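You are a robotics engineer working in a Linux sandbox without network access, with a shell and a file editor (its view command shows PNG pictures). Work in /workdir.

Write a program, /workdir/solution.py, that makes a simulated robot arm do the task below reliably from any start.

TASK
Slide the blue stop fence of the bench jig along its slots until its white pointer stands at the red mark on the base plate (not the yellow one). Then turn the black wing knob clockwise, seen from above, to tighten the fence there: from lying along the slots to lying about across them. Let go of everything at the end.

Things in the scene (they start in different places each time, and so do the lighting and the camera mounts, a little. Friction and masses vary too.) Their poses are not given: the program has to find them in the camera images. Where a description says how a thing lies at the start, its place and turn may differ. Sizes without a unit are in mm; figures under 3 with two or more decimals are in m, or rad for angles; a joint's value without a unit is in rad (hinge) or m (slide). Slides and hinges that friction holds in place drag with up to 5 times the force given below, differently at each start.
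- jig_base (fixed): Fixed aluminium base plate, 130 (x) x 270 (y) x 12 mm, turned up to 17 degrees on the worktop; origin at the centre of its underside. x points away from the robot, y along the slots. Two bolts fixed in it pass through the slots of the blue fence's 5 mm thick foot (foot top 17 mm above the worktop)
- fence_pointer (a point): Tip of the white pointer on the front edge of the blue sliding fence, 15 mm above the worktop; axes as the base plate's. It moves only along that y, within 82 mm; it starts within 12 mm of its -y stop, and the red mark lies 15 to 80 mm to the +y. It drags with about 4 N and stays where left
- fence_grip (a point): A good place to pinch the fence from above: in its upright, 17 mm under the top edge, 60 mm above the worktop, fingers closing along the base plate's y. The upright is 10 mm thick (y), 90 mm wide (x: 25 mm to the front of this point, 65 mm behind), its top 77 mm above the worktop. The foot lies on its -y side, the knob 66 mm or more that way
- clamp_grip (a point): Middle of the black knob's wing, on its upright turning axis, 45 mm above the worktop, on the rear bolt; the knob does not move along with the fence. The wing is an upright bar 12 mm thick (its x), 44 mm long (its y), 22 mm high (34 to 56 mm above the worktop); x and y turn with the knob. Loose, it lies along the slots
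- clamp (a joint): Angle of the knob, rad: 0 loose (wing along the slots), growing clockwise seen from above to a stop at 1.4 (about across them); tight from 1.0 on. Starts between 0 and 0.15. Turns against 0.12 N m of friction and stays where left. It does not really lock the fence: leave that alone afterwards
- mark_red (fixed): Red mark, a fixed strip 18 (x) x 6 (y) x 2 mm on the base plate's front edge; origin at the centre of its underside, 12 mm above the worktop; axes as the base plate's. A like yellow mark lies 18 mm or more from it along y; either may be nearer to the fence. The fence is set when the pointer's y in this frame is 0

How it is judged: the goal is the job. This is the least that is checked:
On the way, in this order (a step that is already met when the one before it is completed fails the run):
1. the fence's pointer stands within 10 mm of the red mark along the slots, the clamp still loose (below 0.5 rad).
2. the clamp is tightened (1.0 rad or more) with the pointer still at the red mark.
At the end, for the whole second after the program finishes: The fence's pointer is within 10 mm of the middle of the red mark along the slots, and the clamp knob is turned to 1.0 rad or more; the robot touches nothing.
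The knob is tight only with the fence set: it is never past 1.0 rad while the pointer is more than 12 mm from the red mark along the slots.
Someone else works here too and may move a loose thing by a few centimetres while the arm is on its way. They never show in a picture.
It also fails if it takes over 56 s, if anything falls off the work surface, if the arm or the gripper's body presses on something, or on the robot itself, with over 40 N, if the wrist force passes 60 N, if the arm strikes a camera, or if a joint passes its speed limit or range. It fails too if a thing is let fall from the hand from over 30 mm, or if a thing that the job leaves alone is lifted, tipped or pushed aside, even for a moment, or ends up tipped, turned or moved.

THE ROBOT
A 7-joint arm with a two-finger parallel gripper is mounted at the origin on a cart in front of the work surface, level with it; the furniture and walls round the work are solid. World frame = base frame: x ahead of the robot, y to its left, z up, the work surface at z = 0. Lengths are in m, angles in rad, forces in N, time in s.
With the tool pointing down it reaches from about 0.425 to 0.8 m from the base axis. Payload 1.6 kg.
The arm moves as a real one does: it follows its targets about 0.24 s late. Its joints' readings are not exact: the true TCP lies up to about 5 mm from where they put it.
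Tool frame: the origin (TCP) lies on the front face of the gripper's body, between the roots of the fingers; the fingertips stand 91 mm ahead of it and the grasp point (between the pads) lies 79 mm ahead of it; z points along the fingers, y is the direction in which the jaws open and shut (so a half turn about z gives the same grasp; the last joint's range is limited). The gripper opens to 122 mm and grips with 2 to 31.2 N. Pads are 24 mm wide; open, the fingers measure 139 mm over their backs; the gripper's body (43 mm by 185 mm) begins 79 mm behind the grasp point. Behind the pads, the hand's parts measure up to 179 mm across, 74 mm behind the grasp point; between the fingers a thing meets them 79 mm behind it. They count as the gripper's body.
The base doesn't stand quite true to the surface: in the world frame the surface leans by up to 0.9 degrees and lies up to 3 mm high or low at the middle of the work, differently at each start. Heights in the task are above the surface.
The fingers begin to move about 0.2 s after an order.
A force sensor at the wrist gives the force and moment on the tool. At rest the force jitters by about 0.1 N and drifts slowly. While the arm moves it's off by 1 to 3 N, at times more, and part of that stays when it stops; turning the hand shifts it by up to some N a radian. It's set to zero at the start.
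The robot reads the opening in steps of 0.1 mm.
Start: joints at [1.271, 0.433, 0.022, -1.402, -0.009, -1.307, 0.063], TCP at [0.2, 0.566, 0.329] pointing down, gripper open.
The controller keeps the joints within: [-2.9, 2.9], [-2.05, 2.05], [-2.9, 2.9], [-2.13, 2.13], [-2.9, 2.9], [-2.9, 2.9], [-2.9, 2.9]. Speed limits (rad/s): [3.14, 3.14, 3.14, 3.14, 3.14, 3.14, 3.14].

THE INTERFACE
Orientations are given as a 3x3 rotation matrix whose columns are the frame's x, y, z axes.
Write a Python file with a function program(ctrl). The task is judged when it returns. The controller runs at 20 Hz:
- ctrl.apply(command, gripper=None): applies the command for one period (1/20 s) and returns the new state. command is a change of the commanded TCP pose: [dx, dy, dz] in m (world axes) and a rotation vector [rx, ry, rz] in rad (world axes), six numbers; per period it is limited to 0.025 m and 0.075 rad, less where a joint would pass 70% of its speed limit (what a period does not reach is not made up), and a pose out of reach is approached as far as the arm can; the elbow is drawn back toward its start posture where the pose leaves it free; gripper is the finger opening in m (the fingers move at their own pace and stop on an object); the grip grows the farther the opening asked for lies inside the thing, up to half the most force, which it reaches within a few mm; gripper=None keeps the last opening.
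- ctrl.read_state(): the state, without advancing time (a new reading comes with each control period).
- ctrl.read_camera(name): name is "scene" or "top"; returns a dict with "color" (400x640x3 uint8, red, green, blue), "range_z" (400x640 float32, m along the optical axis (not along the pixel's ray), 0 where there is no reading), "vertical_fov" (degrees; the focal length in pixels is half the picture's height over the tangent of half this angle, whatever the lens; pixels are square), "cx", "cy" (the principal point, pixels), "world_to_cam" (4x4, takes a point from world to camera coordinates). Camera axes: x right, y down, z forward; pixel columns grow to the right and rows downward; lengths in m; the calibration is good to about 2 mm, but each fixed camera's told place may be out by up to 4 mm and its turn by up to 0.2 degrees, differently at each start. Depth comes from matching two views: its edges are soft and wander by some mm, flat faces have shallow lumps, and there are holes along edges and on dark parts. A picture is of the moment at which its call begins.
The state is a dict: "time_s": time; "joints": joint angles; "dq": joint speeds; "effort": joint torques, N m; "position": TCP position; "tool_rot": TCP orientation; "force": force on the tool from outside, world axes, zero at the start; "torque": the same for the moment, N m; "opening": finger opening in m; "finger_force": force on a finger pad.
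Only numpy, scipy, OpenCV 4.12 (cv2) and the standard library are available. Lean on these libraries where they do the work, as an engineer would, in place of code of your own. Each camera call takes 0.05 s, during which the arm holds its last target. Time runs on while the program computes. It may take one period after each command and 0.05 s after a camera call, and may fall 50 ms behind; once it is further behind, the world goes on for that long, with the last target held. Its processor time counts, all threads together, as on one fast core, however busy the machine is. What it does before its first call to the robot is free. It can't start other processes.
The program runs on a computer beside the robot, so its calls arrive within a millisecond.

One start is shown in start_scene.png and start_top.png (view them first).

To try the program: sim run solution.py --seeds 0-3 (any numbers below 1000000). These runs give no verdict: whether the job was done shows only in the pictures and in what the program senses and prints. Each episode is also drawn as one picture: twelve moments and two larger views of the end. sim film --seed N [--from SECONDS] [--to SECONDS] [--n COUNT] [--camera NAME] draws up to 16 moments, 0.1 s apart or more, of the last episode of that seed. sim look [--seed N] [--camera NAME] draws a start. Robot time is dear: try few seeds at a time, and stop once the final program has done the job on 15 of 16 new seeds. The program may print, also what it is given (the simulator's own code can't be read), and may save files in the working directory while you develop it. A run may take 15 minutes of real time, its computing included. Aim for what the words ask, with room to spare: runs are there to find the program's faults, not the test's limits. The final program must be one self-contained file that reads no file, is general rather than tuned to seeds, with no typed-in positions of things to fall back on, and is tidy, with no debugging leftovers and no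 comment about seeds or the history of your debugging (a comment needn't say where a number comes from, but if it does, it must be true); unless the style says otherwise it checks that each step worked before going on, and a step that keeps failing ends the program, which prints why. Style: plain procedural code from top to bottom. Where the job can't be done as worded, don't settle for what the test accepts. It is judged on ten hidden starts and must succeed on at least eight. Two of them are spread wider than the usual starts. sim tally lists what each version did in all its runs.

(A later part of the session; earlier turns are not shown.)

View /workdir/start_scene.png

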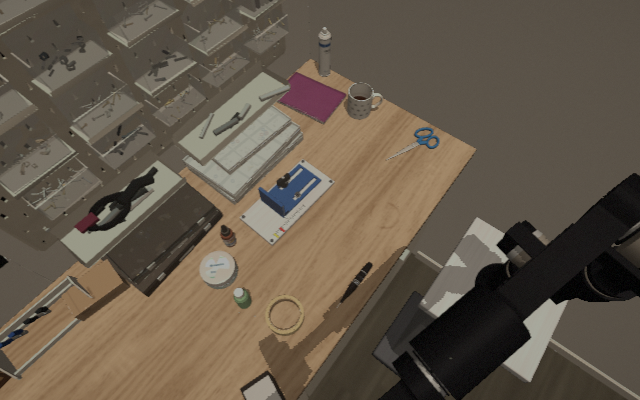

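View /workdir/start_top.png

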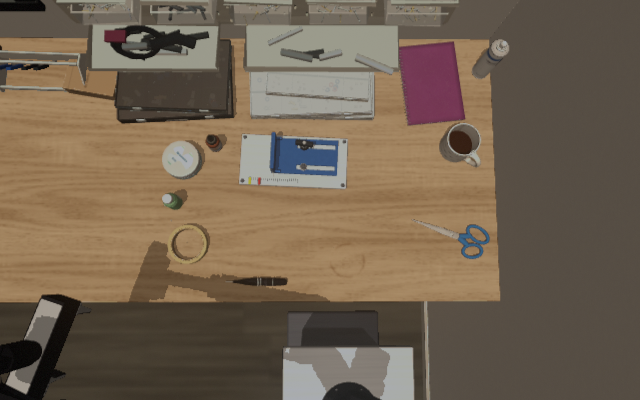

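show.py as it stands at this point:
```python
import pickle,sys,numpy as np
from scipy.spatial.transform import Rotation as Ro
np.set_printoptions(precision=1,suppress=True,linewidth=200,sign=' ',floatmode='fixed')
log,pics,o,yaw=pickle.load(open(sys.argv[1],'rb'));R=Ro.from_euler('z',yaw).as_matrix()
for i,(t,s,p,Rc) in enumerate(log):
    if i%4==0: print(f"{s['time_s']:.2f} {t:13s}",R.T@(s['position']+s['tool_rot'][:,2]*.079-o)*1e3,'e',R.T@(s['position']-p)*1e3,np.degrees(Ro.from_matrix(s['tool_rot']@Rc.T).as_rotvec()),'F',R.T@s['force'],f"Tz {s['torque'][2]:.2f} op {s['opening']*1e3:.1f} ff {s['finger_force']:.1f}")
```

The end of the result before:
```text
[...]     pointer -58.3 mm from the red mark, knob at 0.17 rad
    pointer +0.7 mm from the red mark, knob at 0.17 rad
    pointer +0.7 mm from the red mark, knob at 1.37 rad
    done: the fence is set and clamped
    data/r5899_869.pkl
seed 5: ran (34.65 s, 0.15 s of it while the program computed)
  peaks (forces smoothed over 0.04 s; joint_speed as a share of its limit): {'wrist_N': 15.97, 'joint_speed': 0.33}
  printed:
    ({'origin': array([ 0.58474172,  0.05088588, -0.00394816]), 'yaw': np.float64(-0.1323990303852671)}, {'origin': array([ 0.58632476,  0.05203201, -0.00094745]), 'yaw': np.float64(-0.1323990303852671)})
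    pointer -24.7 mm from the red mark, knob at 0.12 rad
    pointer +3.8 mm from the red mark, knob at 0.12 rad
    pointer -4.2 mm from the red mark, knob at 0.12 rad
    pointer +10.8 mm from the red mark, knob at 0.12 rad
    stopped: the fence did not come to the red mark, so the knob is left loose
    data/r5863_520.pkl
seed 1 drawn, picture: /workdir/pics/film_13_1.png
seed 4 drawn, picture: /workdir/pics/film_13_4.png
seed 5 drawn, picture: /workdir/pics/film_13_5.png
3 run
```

```bash
cd /workdir; sed -i 's/if i%4==0:/if i%int(sys.argv[2])==0:/' show.py; python3 show.py data/r5863_520.pkl 2 | grep -E "slide_|unload|let_go" | grep -v "move"
```

```bash
cd /workdir; python3 show.py data/r5812_16.pkl 3 | grep -E "slide_|unload|let_go|turn_k" | grep -v "move"
```

```text
5.80 slide_/pinch  [-7.0 52.7 60.0] e [ 0.0 -0.3  0.0] [-0.0  0.0 -0.1] F [ 0.5 -0.2  0.3] Tz -0.01 op 44.0 ff 0.0
5.90 slide_/pinch  [-7.1 52.6 59.6] e [-0.1 -0.3 -0.4] [-0.0  0.1 -0.1] F [ 0.5 -0.3  0.1] Tz -0.01 op 44.0 ff 0.0
6.00 slide_/pinch  [-7.2 52.6 59.3] e [-0.1 -0.3 -0.7] [-0.0  0.1 -0.1] F [ 0.4 -0.4  0.1] Tz -0.01 op 44.0 ff 0.0
6.10 slide_/pinch  [-7.3 52.6 58.9] e [-0.1 -0.4 -1.1] [-0.0  0.1 -0.1] F [ 0.2  0.1  0.2] Tz -0.02 op 44.0 ff 0.0
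6.20 slide_/pinch  [-7.4 52.5 58.6] e [-0.2 -0.4 -1.4] [-0.0  0.2 -0.1] F [ 0.1 -0.3 -0.0] Tz -0.01 op 43.0 ff 0.0
6.30 slide_/pinch  [-7.5 52.5 58.2] e [-0.2 -0.4 -1.8] [-0.1  0.2 -0.1] F [ 0.2 -0.2  0.1] Tz 0.00 op 40.1 ff 0.0
6.40 slide_/pinch  [-7.5 52.5 57.9] e [-0.2 -0.4 -2.1] [-0.1  0.2 -0.1] F [ 0.4 -0.1 -0.1] Tz -0.02 op 36.8 ff 0.0
6.50 slide_/pinch  [-7.6 52.4 57.7] e [-0.3 -0.4 -2.3] [-0.1  0.2 -0.1] F [ 0.6 -0.0  0.0] Tz -0.02 op 33.7 ff 0.0
6.60 slide_/pinch  [-7.7 52.4 57.5] e [-0.3 -0.4 -2.5] [-0.1  0.3 -0.1] F [ 0.4 -0.0 -0.2] Tz -0.01 op 30.5 ff 0.0
6.70 slide_/pinch  [-7.5 52.5 58.3] e [-0.2 -0.4 -1.7] [-0.1  0.2 -0.1] F [ 0.4  0.2  0.3] Tz -0.02 op 27.2 ff 0.0
6.80 slide_/pinch  [-7.2 52.6 59.1] e [-0.1 -0.4 -0.9] [-0.0  0.1 -0.1] F [ 0.1 -0.2 -0.1] Tz -0.01 op 24.1 ff 0.0
6.90 slide_/pinch  [-7.1 52.6 59.7] e [-0.0 -0.3 -0.3] [-0.0  0.0 -0.1] F [ 0.3  0.0 -0.2] Tz -0.01 op 20.8 ff 0.0
7.00 slide_/pinch  [-7.1 51.5 59.9] e [-0.0 -1.4 -0.1] [-0.1  0.1 -0.2] F [ 0.6 -0.5 -0.6] Tz -0.01 op 17.7 ff 0.5
7.10 slide_/pinch  [-7.1 49.8 60.0] e [ 0.1 -3.1  0.0] [-0.1  0.2 -0.3] F [ 0.3 -0.6 -0.1] Tz -0.01 op 14.4 ff 0.1
7.20 slide_/pinch  [-7.1 48.2 60.1] e [ 0.2 -4.6  0.2] [-0.1  0.3 -0.3] F [-0.1 -0.5  0.2] Tz 0.00 op 11.3 ff 0.1
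7.30 slide_/pinch  [-7.1 47.7 60.1] e [ 0.3 -5.0  0.1] [-0.2  0.2 -0.3] F [ 0.1 -2.7  0.1] Tz 0.02 op 10.1 ff 15.6
7.40 slide_/pinch  [-7.1 47.8 60.1] e [ 0.2 -4.6  0.1] [-0.2  0.2 -0.3] F [-0.3 -3.0  0.4] Tz 0.03 op 10.1 ff 15.6
7.50 slide_/pinch  [-7.1 47.8 60.1] e [ 0.3 -3.9  0.1] [-0.3  0.2 -0.2] F [-0.5 -3.2  0.3] Tz 0.01 op 10.1 ff 15.6
7.60 slide_/pinch  [-7.0 47.8 60.1] e [ 0.5 -3.0  0.1] [-0.4  0.1 -0.2] F [-0.9 -3.7  0.0] Tz -0.01 op 10.1 ff 15.7
7.70 set_an/slide_ [-7.1 47.8 60.1] e [ 0.7 -6.7  0.2] [-0.4  0.1 -0.2] F [-0.7 -3.8 -0.2] Tz -0.01 op 10.1 ff 15.7
7.80 set_an/slide_ [-7.1 47.8 60.2] e [  0.9 -10.4   0.2] [-0.4  0.1 -0.2] F [-1.1 -3.6 -0.1] Tz -0.01 op 10.1 ff 15.7
7.90 set_an/slide_ [-7.1 48.6 60.1] e [  1.1 -13.3   0.2] [-0.3  0.1 -0.3] F [ 0.0 -4.3  0.3] Tz 0.05 op 10.1 ff 15.7
8.00 set_an/slide_ [-7.1 52.7 60.2] e [  0.8 -12.9   0.2] [-0.2 -0.1 -0.2] F [ 2.3 -4.0 -0.1] Tz 0.08 op 10.1 ff 15.6
8.10 set_an/slide_ [-7.1 57.5 60.3] e [  0.3 -11.0   0.4] [-0.1 -0.2 -0.2] F [ 2.7 -4.4 -2.1] Tz 0.08 op 10.1 ff 15.6
8.20 set_an/slide_ [-7.1 62.8 60.4] e [-0.3 -8.0  1.2] [ 0.1 -0.4 -0.2] F [ 2.5 -4.1 -5.4] Tz 0.05 op 10.0 ff 15.6
8.30 set_an/slide_ [-7.1 66.7 60.5] e [-0.9 -5.5  3.1] [ 0.1 -0.4 -0.2] F [ 4.5 -3.8 -9.7] Tz 0.01 op 10.0 ff 15.6
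8.40 set_an/slide_ [-7.0 69.0 60.5] e [-1.8 -4.0  5.9] [ 0.1 -0.4 -0.2] F [ 3.5 -4.1 -8.4] Tz 0.01 op 10.0 ff 15.6
8.50 set_an/slide_ [-7.0 70.6 60.5] e [-2.1 -3.1  7.8] [ 0.1 -0.3 -0.2] F [ 1.9 -4.0 -3.3] Tz -0.02 op 10.0 ff 15.6
8.60 set_an/slide_ [-7.0 71.6 60.4] e [-2.0 -2.8  8.2] [ 0.0 -0.0 -0.3] F [-1.7 -3.8  4.7] Tz -0.01 op 10.1 ff 15.6
8.70 set_an/slide_ [-7.0 73.6 60.4] e [-1.6  1.1  7.6] [ 0.1  0.0 -0.3] F [-4.4 -4.4 11.6] Tz -0.02 op 10.1 ff 15.6
8.80 set_an/slide_ [-7.0 75.2 60.4] e [-1.6  2.5  7.6] [ 0.1  0.0 -0.3] F [-5.3 -4.0 12.6] Tz -0.01 op 10.0 ff 15.6
8.90 slide_/unload [-7.0 75.3 60.4] e [ 0.0  3.6  4.0] [ 0.1  0.0 -0.3] F [-5.8 -4.5 13.2] Tz -0.01 op 10.1 ff 15.6
9.00 slide_/unload [-7.0 75.6 60.4] e [ 1.8  5.0  0.3] [ 0.1  0.0 -0.3] F [-5.6 -4.5 13.0] Tz -0.01 op 10.1 ff 15.6
9.10 slide_/unload [-7.0 75.7 60.4] e [ 3.4  6.1 -3.4] [ 0.1 -0.0 -0.3] F [-4.9 -4.5 10.2] Tz -0.01 op 10.1 ff 15.6
9.20 slide_/unload [-7.0 75.7 60.5] e [ 4.5  7.1 -5.5] [ 0.1 -0.1 -0.2] F [-0.7 -3.9  2.2] Tz -0.00 op 10.0 ff 15.6
9.30 slide_/unload [-7.0 75.7 60.6] e [ 4.2  7.7 -5.6] [ 0.2 -0.4 -0.2] F [ 1.8 -2.9 -2.4] Tz -0.01 op 10.0 ff 15.5
9.40 slide_/unload [-7.1 75.7 60.6] e [ 3.2  8.1 -4.4] [ 0.3 -0.5 -0.1] F [ 7.6 -1.8 -9.5] Tz -0.09 op 10.0 ff 15.6
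9.50 slide_/unload [-7.1 75.7 60.6] e [ 1.3  8.2 -1.6] [ 0.4 -0.5 -0.1] F [  8.3  -1.2 -10.1] Tz -0.08 op 10.0 ff 15.6
9.60 slide_/unload [-7.1 75.7 60.6] e [-0.7  8.1  1.2] [ 0.4 -0.5 -0.2] F [ 7.8 -0.5 -8.9] Tz -0.10 op 10.0 ff 15.6
9.70 slide_/unload [-7.1 75.7 60.6] e [-2.5  7.9  3.6] [ 0.5 -0.5 -0.2] F [ 6.5  0.1 -7.9] Tz -0.12 op 10.0 ff 15.6
9.80 slide_/unload [-7.0 75.7 60.6] e [-3.9  7.7  5.7] [ 0.5 -0.5 -0.2] F [ 4.9 -0.0 -5.8] Tz -0.13 op 10.0 ff 15.6
9.90 slide_/unload [-7.0 75.7 60.6] e [-4.6  7.4  6.9] [ 0.7 -0.4 -0.1] F [ 1.8  0.4 -0.1] Tz -0.12 op 10.0 ff 15.6
10.00 slide_/let_go [-7.0 75.7 60.5] e [-4.3  7.5  6.8] [ 0.6 -0.1 -0.1] F [-0.7 -0.0  5.9] Tz -0.18 op 10.0 ff 15.6
10.10 slide_/let_go [-7.0 75.7 60.4] e [-4.1  7.7  6.8] [ 0.5  0.1 -0.1] F [-2.2 -0.5  9.9] Tz -0.19 op 10.0 ff 15.6
10.20 slide_/let_go [-6.0 75.9 56.1] e [-3.2  8.0  2.5] [ 0.5 -0.0  1.1] F [ 0.2  0.2 -0.9] Tz -0.00 op 22.1 ff 0.0
10.30 slide_/let_go [-7.0 75.0 55.4] e [-3.9  7.3  1.7] [ 0.3  0.3  0.8] F [-0.2  0.3 -0.7] Tz -0.01 op 39.2 ff 0.0
10.40 slide_/let_go [-5.1 71.8 54.6] e [-2.1  4.2  0.9] [ 0.2  0.1  0.5] F [ 0.0 -0.2  0.1] Tz -0.01 op 43.4 ff 0.0
16.40 slide_/pinch  [-6.9 75.9 60.6] e [ 0.0 -0.3  0.6] [ 0.0 -0.0 -0.1] F [ 0.4 -0.3 -0.0] Tz -0.02 op 44.0 ff 0.0
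16.50 slide_/pinch  [-6.9 75.9 60.4] e [ 0.0 -0.3  0.4] [ 0.0 -0.0 -0.1] F [ 0.5 -0.2  0.1] Tz -0.02 op 44.0 ff 0.0
16.60 slide_/pinch  [-7.0 75.9 60.3] e [ 0.0 -0.3  0.3] [ 0.0 -0.0 -0.1] F [ 0.5 -0.3  0.1] Tz -0.01 op 44.0 ff 0.0
16.70 slide_/pinch  [-7.0 75.9 60.3] e [-0.0 -0.3  0.3] [ 0.0 -0.0 -0.1] F [ 0.3 -0.3  0.0] Tz -0.02 op 44.0 ff 0.0
16.80 slide_/pinch  [-7.0 75.9 60.2] e [-0.0 -0.3  0.2] [ 0.0 -0.0 -0.1] F [ 0.3 -0.2  0.2] Tz -0.01 op 44.0 ff 0.0
16.90 slide_/pinch  [-7.0 75.9 60.2] e [-0.0 -0.3  0.2] [ 0.0  0.0 -0.1] F [ 0.3 -0.3  0.1] Tz -0.01 op 41.5 ff 0.0
17.00 slide_/pinch  [-7.0 75.9 60.1] e [-0.0 -0.3  0.1] [-0.0  0.0 -0.1] F [ 0.5 -0.0 -0.1] Tz -0.03 op 38.4 ff 0.0
17.10 slide_/pinch  [-7.1 75.9 60.0] e [-0.0 -0.3  0.0] [-0.0  0.0 -0.1] F [ 0.3 -0.4  0.1] Tz -0.01 op 35.2 ff 0.0
17.20 slide_/pinch  [-7.1 75.9 60.0] e [-0.0 -0.3 -0.0] [-0.0  0.0 -0.1] F [ 0.2 -0.3  0.2] Tz 0.00 op 32.1 ff 0.0
17.30 slide_/pinch  [-7.1 75.9 59.9] e [-0.0 -0.3 -0.1] [-0.0  0.0 -0.1] F [ 0.5 -0.1  0.2] Tz -0.01 op 28.8 ff 0.0
17.40 slide_/pinch  [-7.1 75.9 59.9] e [-0.0 -0.3 -0.1] [-0.0  0.0 -0.1] F [ 0.1 -0.2  0.3] Tz -0.01 op 25.7 ff 0.0
17.50 slide_/pinch  [-7.1 75.9 59.9] e [-0.1 -0.3 -0.1] [-0.0  0.0 -0.1] F [ 0.4 -0.1  0.2] Tz -0.01 op 22.4 ff 0.0
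17.60 slide_/pinch  [-7.1 75.9 59.8] e [-0.1 -0.3 -0.2] [-0.0  0.0 -0.1] F [ 0.4 -0.2  0.0] Tz -0.02 op 19.3 ff 0.0
17.70 slide_/pinch  [-7.1 75.8 59.8] e [-0.1 -0.3 -0.2] [-0.0  0.0 -0.1] F [ 0.2 -0.3 -0.3] Tz -0.02 op 16.1 ff 0.0
17.80 slide_/pinch  [-7.1 75.8 59.7] e [-0.1 -0.3 -0.3] [-0.0  0.0 -0.1] F [ 0.3 -0.3 -0.1] Tz -0.01 op 12.8 ff 0.0
17.90 slide_/pinch  [-7.1 75.7 59.7] e [-0.1 -0.5 -0.3] [-0.0  0.1 -0.2] F [ 0.3 -0.9 -0.2] Tz -0.01 op 10.1 ff 15.6
18.00 slide_/pinch  [-7.1 75.7 59.7] e [-0.1 -0.5 -0.3] [ 0.0  0.1 -0.2] F [ 0.2 -0.6  0.2] Tz -0.02 op 10.1 ff 15.6
18.10 slide_/pinch  [-7.1 75.7 59.7] e [-0.1 -0.5 -0.3] [-0.0  0.1 -0.2] F [ 0.1 -0.3  0.5] Tz -0.01 op 10.1 ff 15.6
18.20 slide_/pinch  [-7.1 75.7 59.7] e [-0.0 -0.5 -0.3] [-0.0  0.1 -0.2] F [ 0.2 -0.7  0.7] Tz -0.01 op 10.1 ff 15.6
18.30 set_an/slide_ [-7.1 75.7 59.7] e [-0.0  0.8 -0.3] [-0.0  0.1 -0.2] F [ 0.1 -0.7  0.6] Tz -0.02 op 10.1 ff 15.6
18.40 set_an/slide_ [-7.1 75.7 59.7] e [-0.0  3.3 -0.3] [-0.0  0.1 -0.2] F [ 0.1 -0.3  1.3] Tz -0.02 op 10.1 ff 15.6
18.50 set_an/slide_ [-7.1 75.7 59.7] e [-0.1  5.6 -0.6] [ 0.1  0.1 -0.2] F [-0.2  0.6  3.5] Tz -0.02 op 10.1 ff 15.6
18.60 set_an/slide_ [-7.1 75.6 59.6] e [-0.0  8.0 -1.6] [ 0.2  0.0 -0.1] F [-0.6  2.3  6.0] Tz -0.08 op 10.0 ff 15.6
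18.70 set_an/slide_ [-7.1 75.6 59.6] e [ 0.0 10.3 -3.2] [ 0.3 -0.0 -0.1] F [-0.6  4.1  5.2] Tz -0.11 op 10.0 ff 15.5
18.80 set_an/slide_ [-7.1 74.3 59.7] e [ 0.1 11.3 -4.3] [ 0.3 -0.1 -0.1] F [ 0.6  4.6  2.1] Tz -0.15 op 10.0 ff 15.6
18.90 set_an/slide_ [-7.2 70.4 59.6] e [ 0.2 -2.4 -4.5] [ 0.3 -0.1 -0.0] F [ 2.0  4.2 -1.9] Tz -0.17 op 10.0 ff 15.6
19.00 set_an/slide_ [-7.2 67.7 59.7] e [ 0.3 -4.9 -4.5] [ 0.1  0.0 -0.0] F [ 3.9  3.2 -4.9] Tz -0.17 op 10.1 ff 15.6
19.10 slide_/unload [-7.2 67.7 59.7] e [-0.8 -5.6 -3.0] [ 0.1  0.1 -0.1] F [ 5.4  3.8 -6.3] Tz -0.13 op 10.1 ff 15.6
19.20 slide_/unload [-7.2 67.7 59.7] e [-2.2 -6.4 -1.2] [-0.0  0.1 -0.1] F [ 5.7  3.1 -7.2] Tz -0.11 op 10.1 ff 15.6
19.30 slide_/unload [-7.2 67.7 59.7] e [-3.5 -7.0  0.9] [-0.0  0.1 -0.1] F [ 5.2  2.7 -9.0] Tz -0.05 op 10.1 ff 15.6
19.40 slide_/unload [-7.2 67.7 59.7] e [-4.7 -7.6  3.5] [-0.1  0.1 -0.2] F [  4.2   2.3 -10.1] Tz -0.06 op 10.1 ff 15.6
19.50 slide_/unload [-7.1 67.7 59.7] e [-5.1 -7.9  6.0] [-0.1  0.3 -0.3] F [ 0.4  0.8 -5.2] Tz -0.04 op 10.1 ff 15.7
19.60 slide_/unload [-7.1 67.7 59.6] e [-4.6 -7.6  6.8] [-0.3  0.7 -0.3] F [-2.6 -0.8  2.9] Tz -0.07 op 10.1 ff 15.7
19.70 slide_/unload [-7.1 67.7 59.5] e [-3.2 -7.2  5.4] [-0.4  0.8 -0.3] F [-7.8 -3.4 11.0] Tz -0.06 op 10.2 ff 15.7
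19.80 slide_/unload [-7.1 67.7 59.5] e [-0.9 -6.4  2.1] [-0.5  0.8 -0.3] F [-8.2 -3.5 12.9] Tz -0.08 op 10.2 ff 15.7
19.90 slide_/unload [-7.1 67.7 59.5] e [ 1.6 -5.6 -1.5] [-0.5  0.8 -0.3] F [-8.5 -3.8 12.5] Tz -0.07 op 10.2 ff 15.7
20.00 slide_/unload [-7.1 67.7 59.5] e [ 4.0 -4.7 -5.0] [-0.5  0.8 -0.3] F [-7.5 -3.5  9.7] Tz -0.05 op 10.2 ff 15.7
20.10 slide_/unload [-7.1 67.7 59.6] e [ 5.7 -4.3 -7.0] [-0.4  0.6 -0.3] F [-3.3 -1.9  2.0] Tz -0.02 op 10.1 ff 15.7
20.20 slide_/unload [-7.1 67.7 59.7] e [ 5.8 -4.3 -6.9] [-0.2  0.3 -0.2] F [ 0.3 -0.7 -4.3] Tz -0.00 op 10.1 ff 15.6
20.30 slide_/unload [-7.2 67.7 59.7] e [ 5.3 -4.5 -5.2] [-0.1  0.0 -0.1] F [  4.7  -0.2 -11.3] Tz -0.02 op 10.1 ff 15.6
20.40 slide_/unload [-7.2 67.8 59.8] e [ 3.5 -4.5 -1.5] [-0.2 -0.2 -0.1] F [  8.2  -0.7 -14.4] Tz -0.01 op 10.1 ff 15.6
20.50 slide_/unload [-7.2 67.8 59.8] e [ 1.5 -4.5  2.4] [-0.2 -0.2 -0.1] F [  7.1  -1.0 -12.8] Tz 0.00 op 10.1 ff 15.6
20.60 slide_/let_go [-7.2 67.8 59.8] e [ 1.4 -4.5  2.4] [-0.2 -0.2 -0.1] F [  5.4  -1.6 -11.3] Tz -0.01 op 10.1 ff 15.6
20.70 slide_/let_go [-7.2 67.8 59.7] e [ 1.4 -4.6  2.4] [-0.2 -0.2 -0.1] F [  4.4  -2.1 -10.4] Tz -0.01 op 10.1 ff 15.6
20.80 slide_/let_go [-9.0 71.1 61.4] e [-0.1 -1.3  4.1] [-0.1 -0.1 -0.0] F [-0.3 -0.6  0.5] Tz 0.01 op 22.1 ff 0.0
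20.90 slide_/let_go [-11.0  75.6  61.9] e [-2.1  3.1  4.6] [-0.1 -0.0  0.4] F [-1.5 -1.1  1.9] Tz 0.00 op 39.3 ff 0.0
21.00 slide_/let_go [-9.2 74.8 60.6] e [-0.6  2.2  3.2] [ 0.0 -0.3  0.3] F [ 0.7 -0.9 -0.5] Tz 0.00 op 43.4 ff 0.0
27.00 slide_/pinch  [-6.9 67.4 60.5] e [ 0.0 -0.3  0.5] [ 0.0 -0.0 -0.1] F [ 0.4 -0.2  0.3] Tz 0.00 op 44.0 ff 0.0
27.10 slide_/pinch  [-7.0 67.4 60.4] e [ 0.0 -0.3  0.4] [ 0.0 -0.0 -0.1] F [ 0.1 -0.4  0.2] Tz -0.01 op 44.0 ff 0.0
27.20 slide_/pinch  [-7.0 67.4 60.3] e [ 0.0 -0.3  0.3] [ 0.0 -0.0 -0.1] F [ 0.2  0.0  0.1] Tz 0.00 op 44.0 ff 0.0
27.30 slide_/pinch  [-7.0 67.4 60.3] e [ 0.0 -0.3  0.3] [ 0.0 -0.0 -0.1] F [ 0.0  0.2 -0.0] Tz 0.00 op 44.0 ff 0.0
27.40 slide_/pinch  [-7.0 67.4 60.2] e [-0.0 -0.3  0.2] [ 0.0 -0.0 -0.1] F [ 0.4  0.0  0.1] Tz -0.01 op 44.0 ff 0.0
27.50 slide_/pinch  [-7.0 67.3 60.1] e [-0.0 -0.3  0.1] [-0.0  0.0 -0.1] F [ 0.3 -0.1  0.1] Tz -0.02 op 41.5 ff 0.0
27.60 slide_/pinch  [-7.0 67.3 60.1] e [-0.0 -0.3  0.1] [-0.0  0.0 -0.1] F [ 0.4 -0.1  0.3] Tz -0.01 op 38.4 ff 0.0
27.70 slide_/pinch  [-7.1 67.3 60.0] e [-0.0 -0.3  0.0] [-0.0  0.0 -0.1] F [-0.1 -0.1  0.0] Tz -0.01 op 35.2 ff 0.0
27.80 slide_/pinch  [-7.1 67.3 60.0] e [-0.0 -0.3  0.0] [-0.0  0.0 -0.1] F [ 0.2  0.0  0.3] Tz -0.01 op 32.1 ff 0.0
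27.90 slide_/pinch  [-7.1 67.3 60.0] e [-0.0 -0.3 -0.0] [-0.0  0.0 -0.1] F [ 0.3  0.1  0.1] Tz -0.01 op 28.8 ff 0.0
28.00 slide_/pinch  [-7.1 67.3 59.9] e [-0.1 -0.3 -0.1] [-0.0  0.0 -0.1] F [ 0.3 -0.2 -0.0] Tz -0.00 op 25.7 ff 0.0
28.10 slide_/pinch  [-7.1 67.3 59.9] e [-0.1 -0.3 -0.1] [-0.0  0.0 -0.1] F [ 0.6 -0.1  0.0] Tz -0.00 op 22.4 ff 0.0
28.20 slide_/pinch  [-7.1 67.3 59.8] e [-0.1 -0.3 -0.2] [-0.0  0.0 -0.1] F [ 0.3 -0.1  0.0] Tz -0.01 op 19.3 ff 0.0
28.30 slide_/pinch  [-7.1 67.3 59.8] e [-0.1 -0.3 -0.2] [-0.0  0.0 -0.1] F [ 0.3  0.0  0.1] Tz -0.00 op 16.1 ff 0.0
28.40 slide_/pinch  [-7.1 67.3 59.8] e [-0.1 -0.3 -0.2] [-0.0  0.0 -0.1] F [ 0.6 -0.2 -0.2] Tz -0.01 op 12.8 ff 0.0
28.50 slide_/pinch  [-7.1 67.7 59.7] e [-0.1  0.1 -0.3] [ 0.0  0.0 -0.2] F [ 0.3 -0.3  0.5] Tz 0.00 op 10.1 ff 15.6
28.60 slide_/pinch  [-7.1 67.7 59.7] e [-0.1  0.0 -0.3] [ 0.0  0.0 -0.2] F [ 0.1 -0.1 -0.1] Tz -0.02 op 10.1 ff 15.6
28.70 slide_/pinch  [-7.1 67.7 59.7] e [-0.1  0.0 -0.3] [ 0.0  0.0 -0.2] F [-0.1 -0.1  0.6] Tz -0.01 op 10.1 ff 15.6
28.80 slide_/pinch  [-7.1 67.7 59.7] e [-0.1  0.0 -0.3] [ 0.0  0.0 -0.2] F [-0.1 -0.1  0.5] Tz -0.02 op 10.1 ff 15.6
28.90 set_an/slide_ [-7.1 67.7 59.7] e [-0.1 -1.2 -0.3] [ 0.0  0.0 -0.2] F [-0.3 -0.1  0.5] Tz -0.03 op 10.1 ff 15.6
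29.00 set_an/slide_ [-7.1 67.7 59.7] e [-0.1 -3.7 -0.3] [ 0.0  0.0 -0.2] F [-0.5 -0.0  0.5] Tz -0.05 op 10.1 ff 15.6
29.10 set_an/slide_ [-7.1 67.7 59.7] e [-0.0 -6.2 -0.3] [-0.0  0.0 -0.2] F [-0.2 -0.0  0.4] Tz -0.04 op 10.1 ff 15.6
29.20 set_an/slide_ [-7.1 67.7 59.7] e [-0.1 -8.5 -0.3] [-0.1  0.0 -0.2] F [ 0.6 -0.9  0.1] Tz -0.02 op 10.1 ff 15.6
29.30 set_an/slide_ [-7.1 67.7 59.7] e [ -0.0 -11.1  -0.3] [-0.1  0.1 -0.2] F [ 0.8 -0.6 -0.6] Tz -0.01 op 10.1 ff 15.6
29.40 set_an/slide_ [-7.1 67.7 59.8] e [  0.1 -13.5  -0.1] [-0.1  0.2 -0.3] F [ 0.2 -1.1 -1.5] Tz -0.01 op 10.1 ff 15.6
29.50 set_an/slide_ [-7.1 67.8 59.8] e [  0.2 -15.2   0.3] [-0.6  0.3 -0.3] F [ 0.6 -3.1 -2.8] Tz -0.02 op 10.2 ff 15.9
29.60 set_an/slide_ [-7.1 68.0 59.8] e [  0.2 -17.2   1.0] [-0.8  0.4 -0.3] F [ 0.2 -5.2 -2.5] Tz -0.00 op 10.2 ff 15.9
29.70 set_an/slide_ [-7.1 73.1 59.8] e [  0.2 -14.0   1.5] [-0.6  0.3 -0.3] F [-1.0 -4.4 -0.9] Tz 0.00 op 10.2 ff 15.8
29.80 set_an/slide_ [-7.1 80.8 59.9] e [-0.0  8.2  1.6] [-0.3  0.1 -0.2] F [-1.6 -3.7  0.7] Tz -0.01 op 10.1 ff 15.7
29.90 slide_/unload [-7.1 83.0 59.9] e [  0.0  10.4   1.4] [-0.0  0.1 -0.2] F [-2.0 -3.5  3.3] Tz 0.00 op 10.1 ff 15.6
30.00 slide_/unload [-7.1 83.0 59.8] e [  0.8  10.6   0.3] [ 0.4  0.1 -0.2] F [-3.3 -2.2  8.2] Tz 0.00 op 10.0 ff 15.6
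30.10 slide_/unload [-7.1 83.0 59.8] e [ 1.7 11.0 -2.2] [ 0.5  0.1 -0.2] F [-3.4 -2.1 10.5] Tz -0.05 op 10.0 ff 15.6
30.20 slide_/unload [-7.1 83.0 59.8] e [ 2.4 11.3 -4.8] [ 0.6 -0.0 -0.2] F [-1.5 -1.5  6.6] Tz -0.09 op 10.0 ff 15.6
30.30 slide_/unload [-7.1 83.0 59.9] e [ 2.4 11.3 -6.2] [ 0.6 -0.1 -0.2] F [ 1.2 -0.6  2.6] Tz -0.13 op 10.0 ff 15.6
30.40 slide_/let_go [-7.1 83.0 59.9] e [ 2.1 11.1 -6.4] [ 0.7 -0.4 -0.1] F [ 3.2  1.5 -3.3] Tz -0.18 op 10.0 ff 15.6
30.50 slide_/let_go [-7.2 83.0 60.0] e [ 1.9 11.2 -6.4] [ 0.7 -0.5 -0.0] F [ 7.7  2.2 -9.3] Tz -0.27 op 10.0 ff 15.6
30.60 slide_/let_go [-11.1  81.2  61.5] e [-1.3  9.9 -4.8] [ 0.4  0.1  1.2] F [ 0.7  0.2  1.0] Tz -0.01 op 14.3 ff 0.0
30.70 slide_/let_go [-13.1  82.1  63.5] e [-3.1 10.8 -2.8] [ 0.4  0.2  1.0] F [ 0.0  1.7  0.1] Tz 0.01 op 31.2 ff 0.0
30.80 slide_/let_go [-11.1  77.6  65.2] e [-1.4  6.5 -1.1] [ 0.2  0.0  0.7] F [ 0.3 -0.2  1.0] Tz -0.01 op 42.3 ff 0.0
```

```text
6.00 slide_/pinch  [-7.1 51.2 60.2] e [-0.1 -0.3  0.2] [-0.0  0.0 -0.3] F [-0.9 -0.0  0.3] Tz 0.00 op 44.0 ff 0.0
6.15 slide_/pinch  [-7.2 51.2 59.8] e [-0.2 -0.3 -0.2] [-0.0  0.0 -0.3] F [-0.4  0.2  0.2] Tz 0.02 op 44.0 ff 0.0
6.30 slide_/pinch  [-7.3 51.2 59.5] e [-0.2 -0.3 -0.5] [-0.0  0.1 -0.3] F [-0.3  0.0  0.0] Tz 0.01 op 44.0 ff 0.0
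6.45 slide_/pinch  [-7.4 51.2 59.2] e [-0.3 -0.3 -0.8] [-0.0  0.1 -0.3] F [-0.4  0.1  0.0] Tz 0.00 op 40.1 ff 0.0
6.60 slide_/pinch  [-7.5 51.3 58.9] e [-0.3 -0.3 -1.1] [-0.0  0.1 -0.3] F [-0.2  0.3  0.0] Tz 0.01 op 35.2 ff 0.0
6.75 slide_/pinch  [-7.6 51.3 58.6] e [-0.3 -0.3 -1.4] [-0.0  0.2 -0.3] F [-0.2  0.3  0.2] Tz -0.01 op 30.5 ff 0.0
6.90 slide_/pinch  [-7.6 51.3 58.3] e [-0.4 -0.3 -1.7] [-0.0  0.2 -0.3] F [-0.5  0.2  0.1] Tz 0.00 op 25.7 ff 0.0
7.05 slide_/pinch  [-7.6 50.0 58.2] e [-0.4 -1.4 -1.8] [-0.1  0.1 -0.4] F [-0.2 -0.9 -0.4] Tz 0.01 op 20.8 ff 0.3
7.20 slide_/pinch  [-7.6 47.6 58.5] e [-0.4 -3.0 -1.3] [-0.5 -0.0 -0.2] F [-0.9 -2.2 -2.3] Tz -0.04 op 16.1 ff 1.2
7.35 slide_/pinch  [-7.6 45.4 58.9] e [-0.4 -4.4  0.1] [-0.4 -0.2 -0.4] F [-0.4 -2.9 -2.9] Tz -0.00 op 11.3 ff 1.3
7.50 slide_/pinch  [-7.6 45.8 59.1] e [-0.6 -2.8  1.6] [-0.3 -0.1 -0.4] F [ 0.0 -3.9 -2.9] Tz 0.00 op 10.0 ff 15.6
7.65 slide_/pinch  [-7.6 46.7 59.1] e [-0.4 -0.6  2.4] [-0.2 -0.1 -0.4] F [-0.9 -3.8 -0.9] Tz -0.00 op 10.0 ff 15.6
7.80 set_an/slide_ [-7.6 46.7 59.1] e [ 0.0 -1.7  2.5] [-0.1 -0.0 -0.4] F [-1.5 -3.4  1.5] Tz 0.00 op 10.0 ff 15.6
7.95 set_an/slide_ [-7.6 46.7 59.1] e [ 0.4 -7.7  1.9] [-0.1 -0.1 -0.3] F [-1.2 -4.0  3.5] Tz -0.00 op 10.0 ff 15.6
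8.10 set_an/slide_ [-7.6 48.4 59.0] e [  0.6 -12.1   0.6] [-0.1 -0.2 -0.3] F [-0.7 -4.2  4.6] Tz 0.01 op 10.0 ff 15.6
8.25 set_an/slide_ [-7.6 55.1 59.1] e [  0.6 -11.4  -1.0] [ 0.0 -0.2 -0.3] F [-0.7 -4.1  3.7] Tz -0.01 op 10.0 ff 15.6
8.40 set_an/slide_ [-7.6 62.4 59.1] e [  0.9 -10.2  -2.1] [ 0.0 -0.2 -0.3] F [ 0.8 -4.4  1.8] Tz -0.01 op 10.0 ff 15.6
8.55 set_an/slide_ [-7.5 69.8 59.2] e [ 0.3 -8.8 -2.1] [ 0.1 -0.1 -0.3] F [ 2.0 -3.7 -2.4] Tz -0.00 op 10.0 ff 15.6
8.70 set_an/slide_ [-7.5 76.4 59.2] e [-0.6 -7.9 -0.7] [ 0.1 -0.0 -0.3] F [ 2.5 -4.1 -4.8] Tz -0.01 op 10.0 ff 15.6
8.85 set_an/slide_ [-7.5 81.7 59.2] e [-1.5 -6.7  1.0] [ 0.0  0.0 -0.3] F [ 1.6 -4.3 -3.2] Tz -0.01 op 10.0 ff 15.6
9.00 set_an/slide_ [-7.5 85.7 59.2] e [-1.9 -5.7  2.0] [-0.0  0.1 -0.4] F [ 0.3 -4.3 -1.8] Tz 0.01 op 10.0 ff 15.6
9.15 set_an/slide_ [-7.4 88.8 59.2] e [-1.7 -4.8  2.3] [-0.0  0.1 -0.4] F [-1.4 -4.0  1.1] Tz 0.01 op 10.0 ff 15.6
9.30 set_an/slide_ [-7.4 91.4 59.2] e [-1.2 -3.8  2.1] [-0.1  0.2 -0.4] F [-1.3 -3.9  2.0] Tz 0.01 op 10.0 ff 15.6
9.45 set_an/slide_ [-7.4 93.3 59.2] e [-0.7 -3.2  1.1] [-0.1  0.2 -0.3] F [-3.2 -3.9  5.5] Tz 0.01 op 10.0 ff 15.6
9.60 set_an/slide_ [-7.4 94.5 59.1] e [ 0.1 -3.1 -1.3] [-0.1  0.2 -0.4] F [-2.9 -3.9  6.5] Tz 0.01 op 10.0 ff 15.6
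9.75 set_an/slide_ [-7.4 96.4 59.2] e [ 0.5 -2.4 -3.1] [-0.0  0.1 -0.3] F [-1.1 -4.1  2.3] Tz -0.01 op 10.0 ff 15.6
9.90 set_an/slide_ [-7.4 98.3 59.2] e [ 0.4  1.8 -3.1] [ 0.0  0.0 -0.3] F [-0.2 -3.9 -1.9] Tz -0.00 op 10.0 ff 15.6
10.05 slide_/unload [-7.4 98.4 59.3] e [ 0.3  3.4 -1.9] [ 0.0  0.0 -0.3] F [ 1.4 -3.8 -5.5] Tz -0.01 op 10.0 ff 15.6
10.20 slide_/unload [-7.4 98.7 59.3] e [-0.5  5.0  0.7] [ 0.1  0.0 -0.3] F [ 2.1 -3.4 -6.3] Tz -0.07 op 10.0 ff 15.6
10.35 slide_/unload [-7.4 98.7 59.3] e [-1.3  5.9  3.1] [ 0.2  0.1 -0.2] F [ 0.9 -2.5 -4.5] Tz -0.15 op 10.0 ff 15.6
10.50 slide_/unload [-7.4 98.7 59.3] e [-1.6  6.3  4.4] [ 0.3  0.1 -0.2] F [-0.4 -1.0 -2.1] Tz -0.19 op 10.0 ff 15.7
10.65 slide_/let_go [-7.4 98.6 59.2] e [-1.6  6.1  4.8] [ 0.5  0.2 -0.2] F [-0.6  0.7 -0.4] Tz -0.14 op 10.1 ff 15.7
10.80 slide_/let_go [-7.4 98.6 59.1] e [-1.5  6.4  4.7] [ 0.3  0.1 -0.1] F [-4.3  0.9  7.6] Tz -0.22 op 10.0 ff 15.7
10.95 slide_/let_go [-5.5 97.8 56.5] e [ 0.2  5.7  2.1] [ 0.2 -0.1  0.3] F [-0.4  0.6  1.2] Tz -0.01 op 31.2 ff 0.0
11.10 slide_/let_go [-6.0 93.6 55.1] e [-0.2  1.6  0.7] [ 0.1  0.0 -0.1] F [-0.4  0.1  0.4] Tz 0.02 op 43.4 ff 0.0
17.95 turn_k/pinch  [ 38.8 -32.2  52.2] e [-0.5 -0.2  0.2] [-0.0  0.0 -0.3] F [ 0.2  0.4  0.1] Tz -0.00 op 44.0 ff 0.0
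18.10 turn_k/pinch  [ 38.4 -32.1  51.8] e [-0.8 -0.0 -0.2] [-0.0  0.1 -0.3] F [ 0.5  0.2  0.2] Tz -0.00 op 44.0 ff 0.0
18.25 turn_k/pinch  [ 38.0 -32.0  51.5] e [-1.2  0.0 -0.5] [-0.0  0.1 -0.3] F [ 0.3 -0.0  0.4] Tz -0.00 op 44.0 ff 0.0
18.40 turn_k/pinch  [ 37.6 -31.8  51.2] e [-1.5  0.1 -0.8] [-0.0  0.2 -0.3] F [ 0.5  0.0 -0.0] Tz 0.00 op 41.5 ff 0.0
18.55 turn_k/pinch  [ 38.0 -31.9  51.4] e [-1.2  0.0 -0.6] [-0.0  0.1 -0.3] F [-0.0  0.3  0.3] Tz 0.01 op 36.8 ff 0.0
18.70 turn_k/pinch  [ 38.7 -32.1  51.9] e [-0.6 -0.1 -0.1] [-0.0  0.1 -0.3] F [ 0.3  0.2  0.1] Tz -0.00 op 32.1 ff 0.0
18.85 turn_k/pinch  [ 39.0 -32.2  52.1] e [-0.3 -0.2  0.1] [ 0.0  0.0 -0.3] F [ 0.5  0.3  0.2] Tz 0.01 op 27.2 ff 0.0
19.00 turn_k/pinch  [ 39.1 -32.3  52.1] e [-0.2 -0.2  0.1] [ 0.0  0.0 -0.3] F [ 0.1  0.2 -0.1] Tz 0.01 op 22.4 ff 0.0
19.15 turn_k/pinch  [ 39.2 -32.3  52.2] e [-0.1 -0.3  0.2] [ 0.0 -0.0 -0.3] F [ 0.1 -0.0 -0.2] Tz -0.00 op 17.7 ff 0.0
19.30 turn_k/pinch  [ 38.4 -32.4  52.1] e [-0.8 -0.3  0.1] [-0.0  0.1 -0.8] F [-1.2  0.3  0.3] Tz -0.01 op 12.8 ff 0.7
19.45 turn_k/pinch  [ 38.1 -32.4  52.1] e [-0.8 -0.5  0.0] [ 0.0  0.1 -1.0] F [-1.0  0.3  1.2] Tz -0.23 op 12.1 ff 15.6
19.60 turn_k/pinch  [ 38.1 -32.3  52.1] e [-0.5 -0.5 -0.0] [ 0.0  0.1 -0.9] F [-1.1  0.8  1.2] Tz -0.29 op 12.1 ff 15.6
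19.75 turn_k/pinch  [ 38.1 -32.3  52.1] e [-0.2 -0.6 -0.1] [ 0.0  0.1 -0.7] F [-1.4  0.9  0.9] Tz -0.32 op 12.1 ff 15.7
19.90 set_an/turn_k [ 38.1 -32.3  52.1] e [ 0.1 -0.7 -0.1] [ 0.0  0.1 -0.1] F [-1.4  1.1  0.3] Tz -0.36 op 12.2 ff 15.7
20.05 set_an/turn_k [ 38.1 -32.3  52.1] e [ 0.5 -0.8 -0.1] [ 0.0  0.0  1.4] F [-1.2  1.0 -0.1] Tz -0.32 op 12.2 ff 15.7
20.20 set_an/turn_k [ 38.1 -32.3  52.1] e [ 0.6 -0.8  0.0] [-0.0 -0.1  3.3] F [-0.2  0.7 -1.4] Tz -0.10 op 12.1 ff 15.6
20.35 set_an/turn_k [ 38.0 -32.3  52.1] e [ 0.5 -0.6  0.5] [-0.1 -0.1  6.1] F [ 0.8 -0.5 -1.9] Tz 0.38 op 12.1 ff 15.7
20.50 set_an/turn_k [ 38.0 -32.2  52.1] e [ 0.6 -0.0  1.3] [-0.4 -0.1  7.2] F [ 0.5 -1.0 -1.8] Tz 0.43 op 12.1 ff 15.8
20.65 set_an/turn_k [ 37.9 -32.2  52.1] e [ 0.5  0.1  1.5] [-0.4 -0.0  8.4] F [-0.3 -0.4 -0.3] Tz 0.41 op 12.1 ff 15.8
20.80 set_an/turn_k [ 37.8 -32.2  52.1] e [ 0.5  0.2  1.5] [-0.4 -0.0  9.4] F [-1.0 -0.5  0.8] Tz 0.44 op 12.1 ff 15.8
20.95 set_an/turn_k [ 37.7 -32.2  52.1] e [ 0.7  0.5  1.4] [-0.4 -0.0 10.2] F [-1.5 -0.5  1.2] Tz 0.43 op 12.1 ff 15.8
21.10 set_an/turn_k [ 37.5 -32.1  52.1] e [ 0.9  0.5  1.1] [-0.4 -0.0 10.8] F [-1.1 -0.1  1.4] Tz 0.44 op 12.1 ff 15.8
21.25 set_an/turn_k [ 37.4 -32.0  52.0] e [ 1.0  0.6  1.0] [-0.4 -0.0 11.1] F [-1.1 -0.5  0.3] Tz 0.44 op 12.1 ff 15.8
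21.40 set_an/turn_k [ 37.3 -32.0  52.0] e [ 1.0  0.7  1.0] [-0.4 -0.0 11.2] F [-1.3 -0.6  0.6] Tz 0.45 op 12.1 ff 15.8
21.55 set_an/turn_k [ 37.1 -31.9  52.0] e [ 1.1  1.0  1.0] [-0.4 -0.0 11.0] F [-1.0  0.2  0.6] Tz 0.44 op 12.1 ff 15.8
21.70 set_an/turn_k [ 37.0 -31.8  52.0] e [ 1.2  1.1  1.0] [-0.4 -0.0 10.6] F [-0.6 -0.5  0.9] Tz 0.44 op 12.1 ff 15.8
21.85 set_an/turn_k [ 36.9 -31.7  52.0] e [ 1.1  1.3  1.0] [-0.4 -0.0  9.9] F [-0.5 -0.7  0.9] Tz 0.43 op 12.1 ff 15.8
22.00 set_an/turn_k [ 36.8 -31.6  52.0] e [ 1.2  1.5  1.0] [-0.4 -0.0  9.0] F [-0.9 -0.2  0.2] Tz 0.44 op 12.1 ff 15.7
22.15 set_an/turn_k [ 36.8 -31.5  52.0] e [ 1.1  1.7  1.0] [-0.4 -0.0  7.9] F [-0.5  0.1  0.2] Tz 0.43 op 12.1 ff 15.7
22.30 set_an/turn_k [ 36.7 -31.4  52.0] e [ 1.1  1.7  1.0] [-0.4 -0.0  6.6] F [-0.3 -0.0  0.7] Tz 0.44 op 12.1 ff 15.7
22.45 set_an/turn_k [ 36.7 -31.4  52.0] e [ 1.2  1.8  0.9] [-0.3 -0.0  5.2] F [-0.5 -0.1  0.5] Tz 0.41 op 12.1 ff 15.7
22.60 set_an/turn_k [ 36.6 -31.3  52.0] e [ 1.2  1.8  0.9] [-0.3 -0.0  3.2] F [-0.7  0.2  1.1] Tz 0.41 op 12.1 ff 15.7
22.75 set_an/turn_k [ 36.7 -31.3  52.0] e [ 1.4  1.7  0.9] [-0.2 -0.1  1.2] F [-0.8  0.7  1.7] Tz 0.42 op 12.1 ff 15.7
22.90 turn_k/unload [ 36.7 -31.4  51.9] e [ 2.0  1.2 -0.3] [ 0.0  0.0  0.2] F [-2.4  2.2  7.5] Tz 0.43 op 12.1 ff 15.7
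23.05 turn_k/unload [ 36.7 -31.4  51.8] e [ 3.4  0.5 -4.1] [ 0.1  0.1 -0.1] F [-3.8  2.9  9.1] Tz 0.43 op 12.2 ff 15.8
23.20 turn_k/unload [ 36.7 -31.4  51.9] e [ 4.5  0.0 -6.9] [ 0.1  0.0 -0.2] F [-1.1  1.4  3.2] Tz 0.42 op 12.2 ff 15.8
23.35 turn_k/let_go [ 36.6 -31.3  52.1] e [ 4.2  0.2 -7.1] [ 0.1 -0.3 -0.3] F [ 2.5 -0.3 -5.0] Tz 0.41 op 12.2 ff 15.7
23.50 turn_k/let_go [ 33.1 -31.0  54.5] e [ 1.3  0.3 -4.7] [ 0.2  0.2 -1.5] F [-0.3 -0.4 -1.2] Tz 0.01 op 16.4 ff 0.0
23.65 turn_k/let_go [ 32.0 -35.2  59.0] e [-0.2 -3.7 -0.2] [ 0.0 -0.1 -1.2] F [-0.9  0.2  0.3] Tz -0.01 op 40.2 ff 0.0
```

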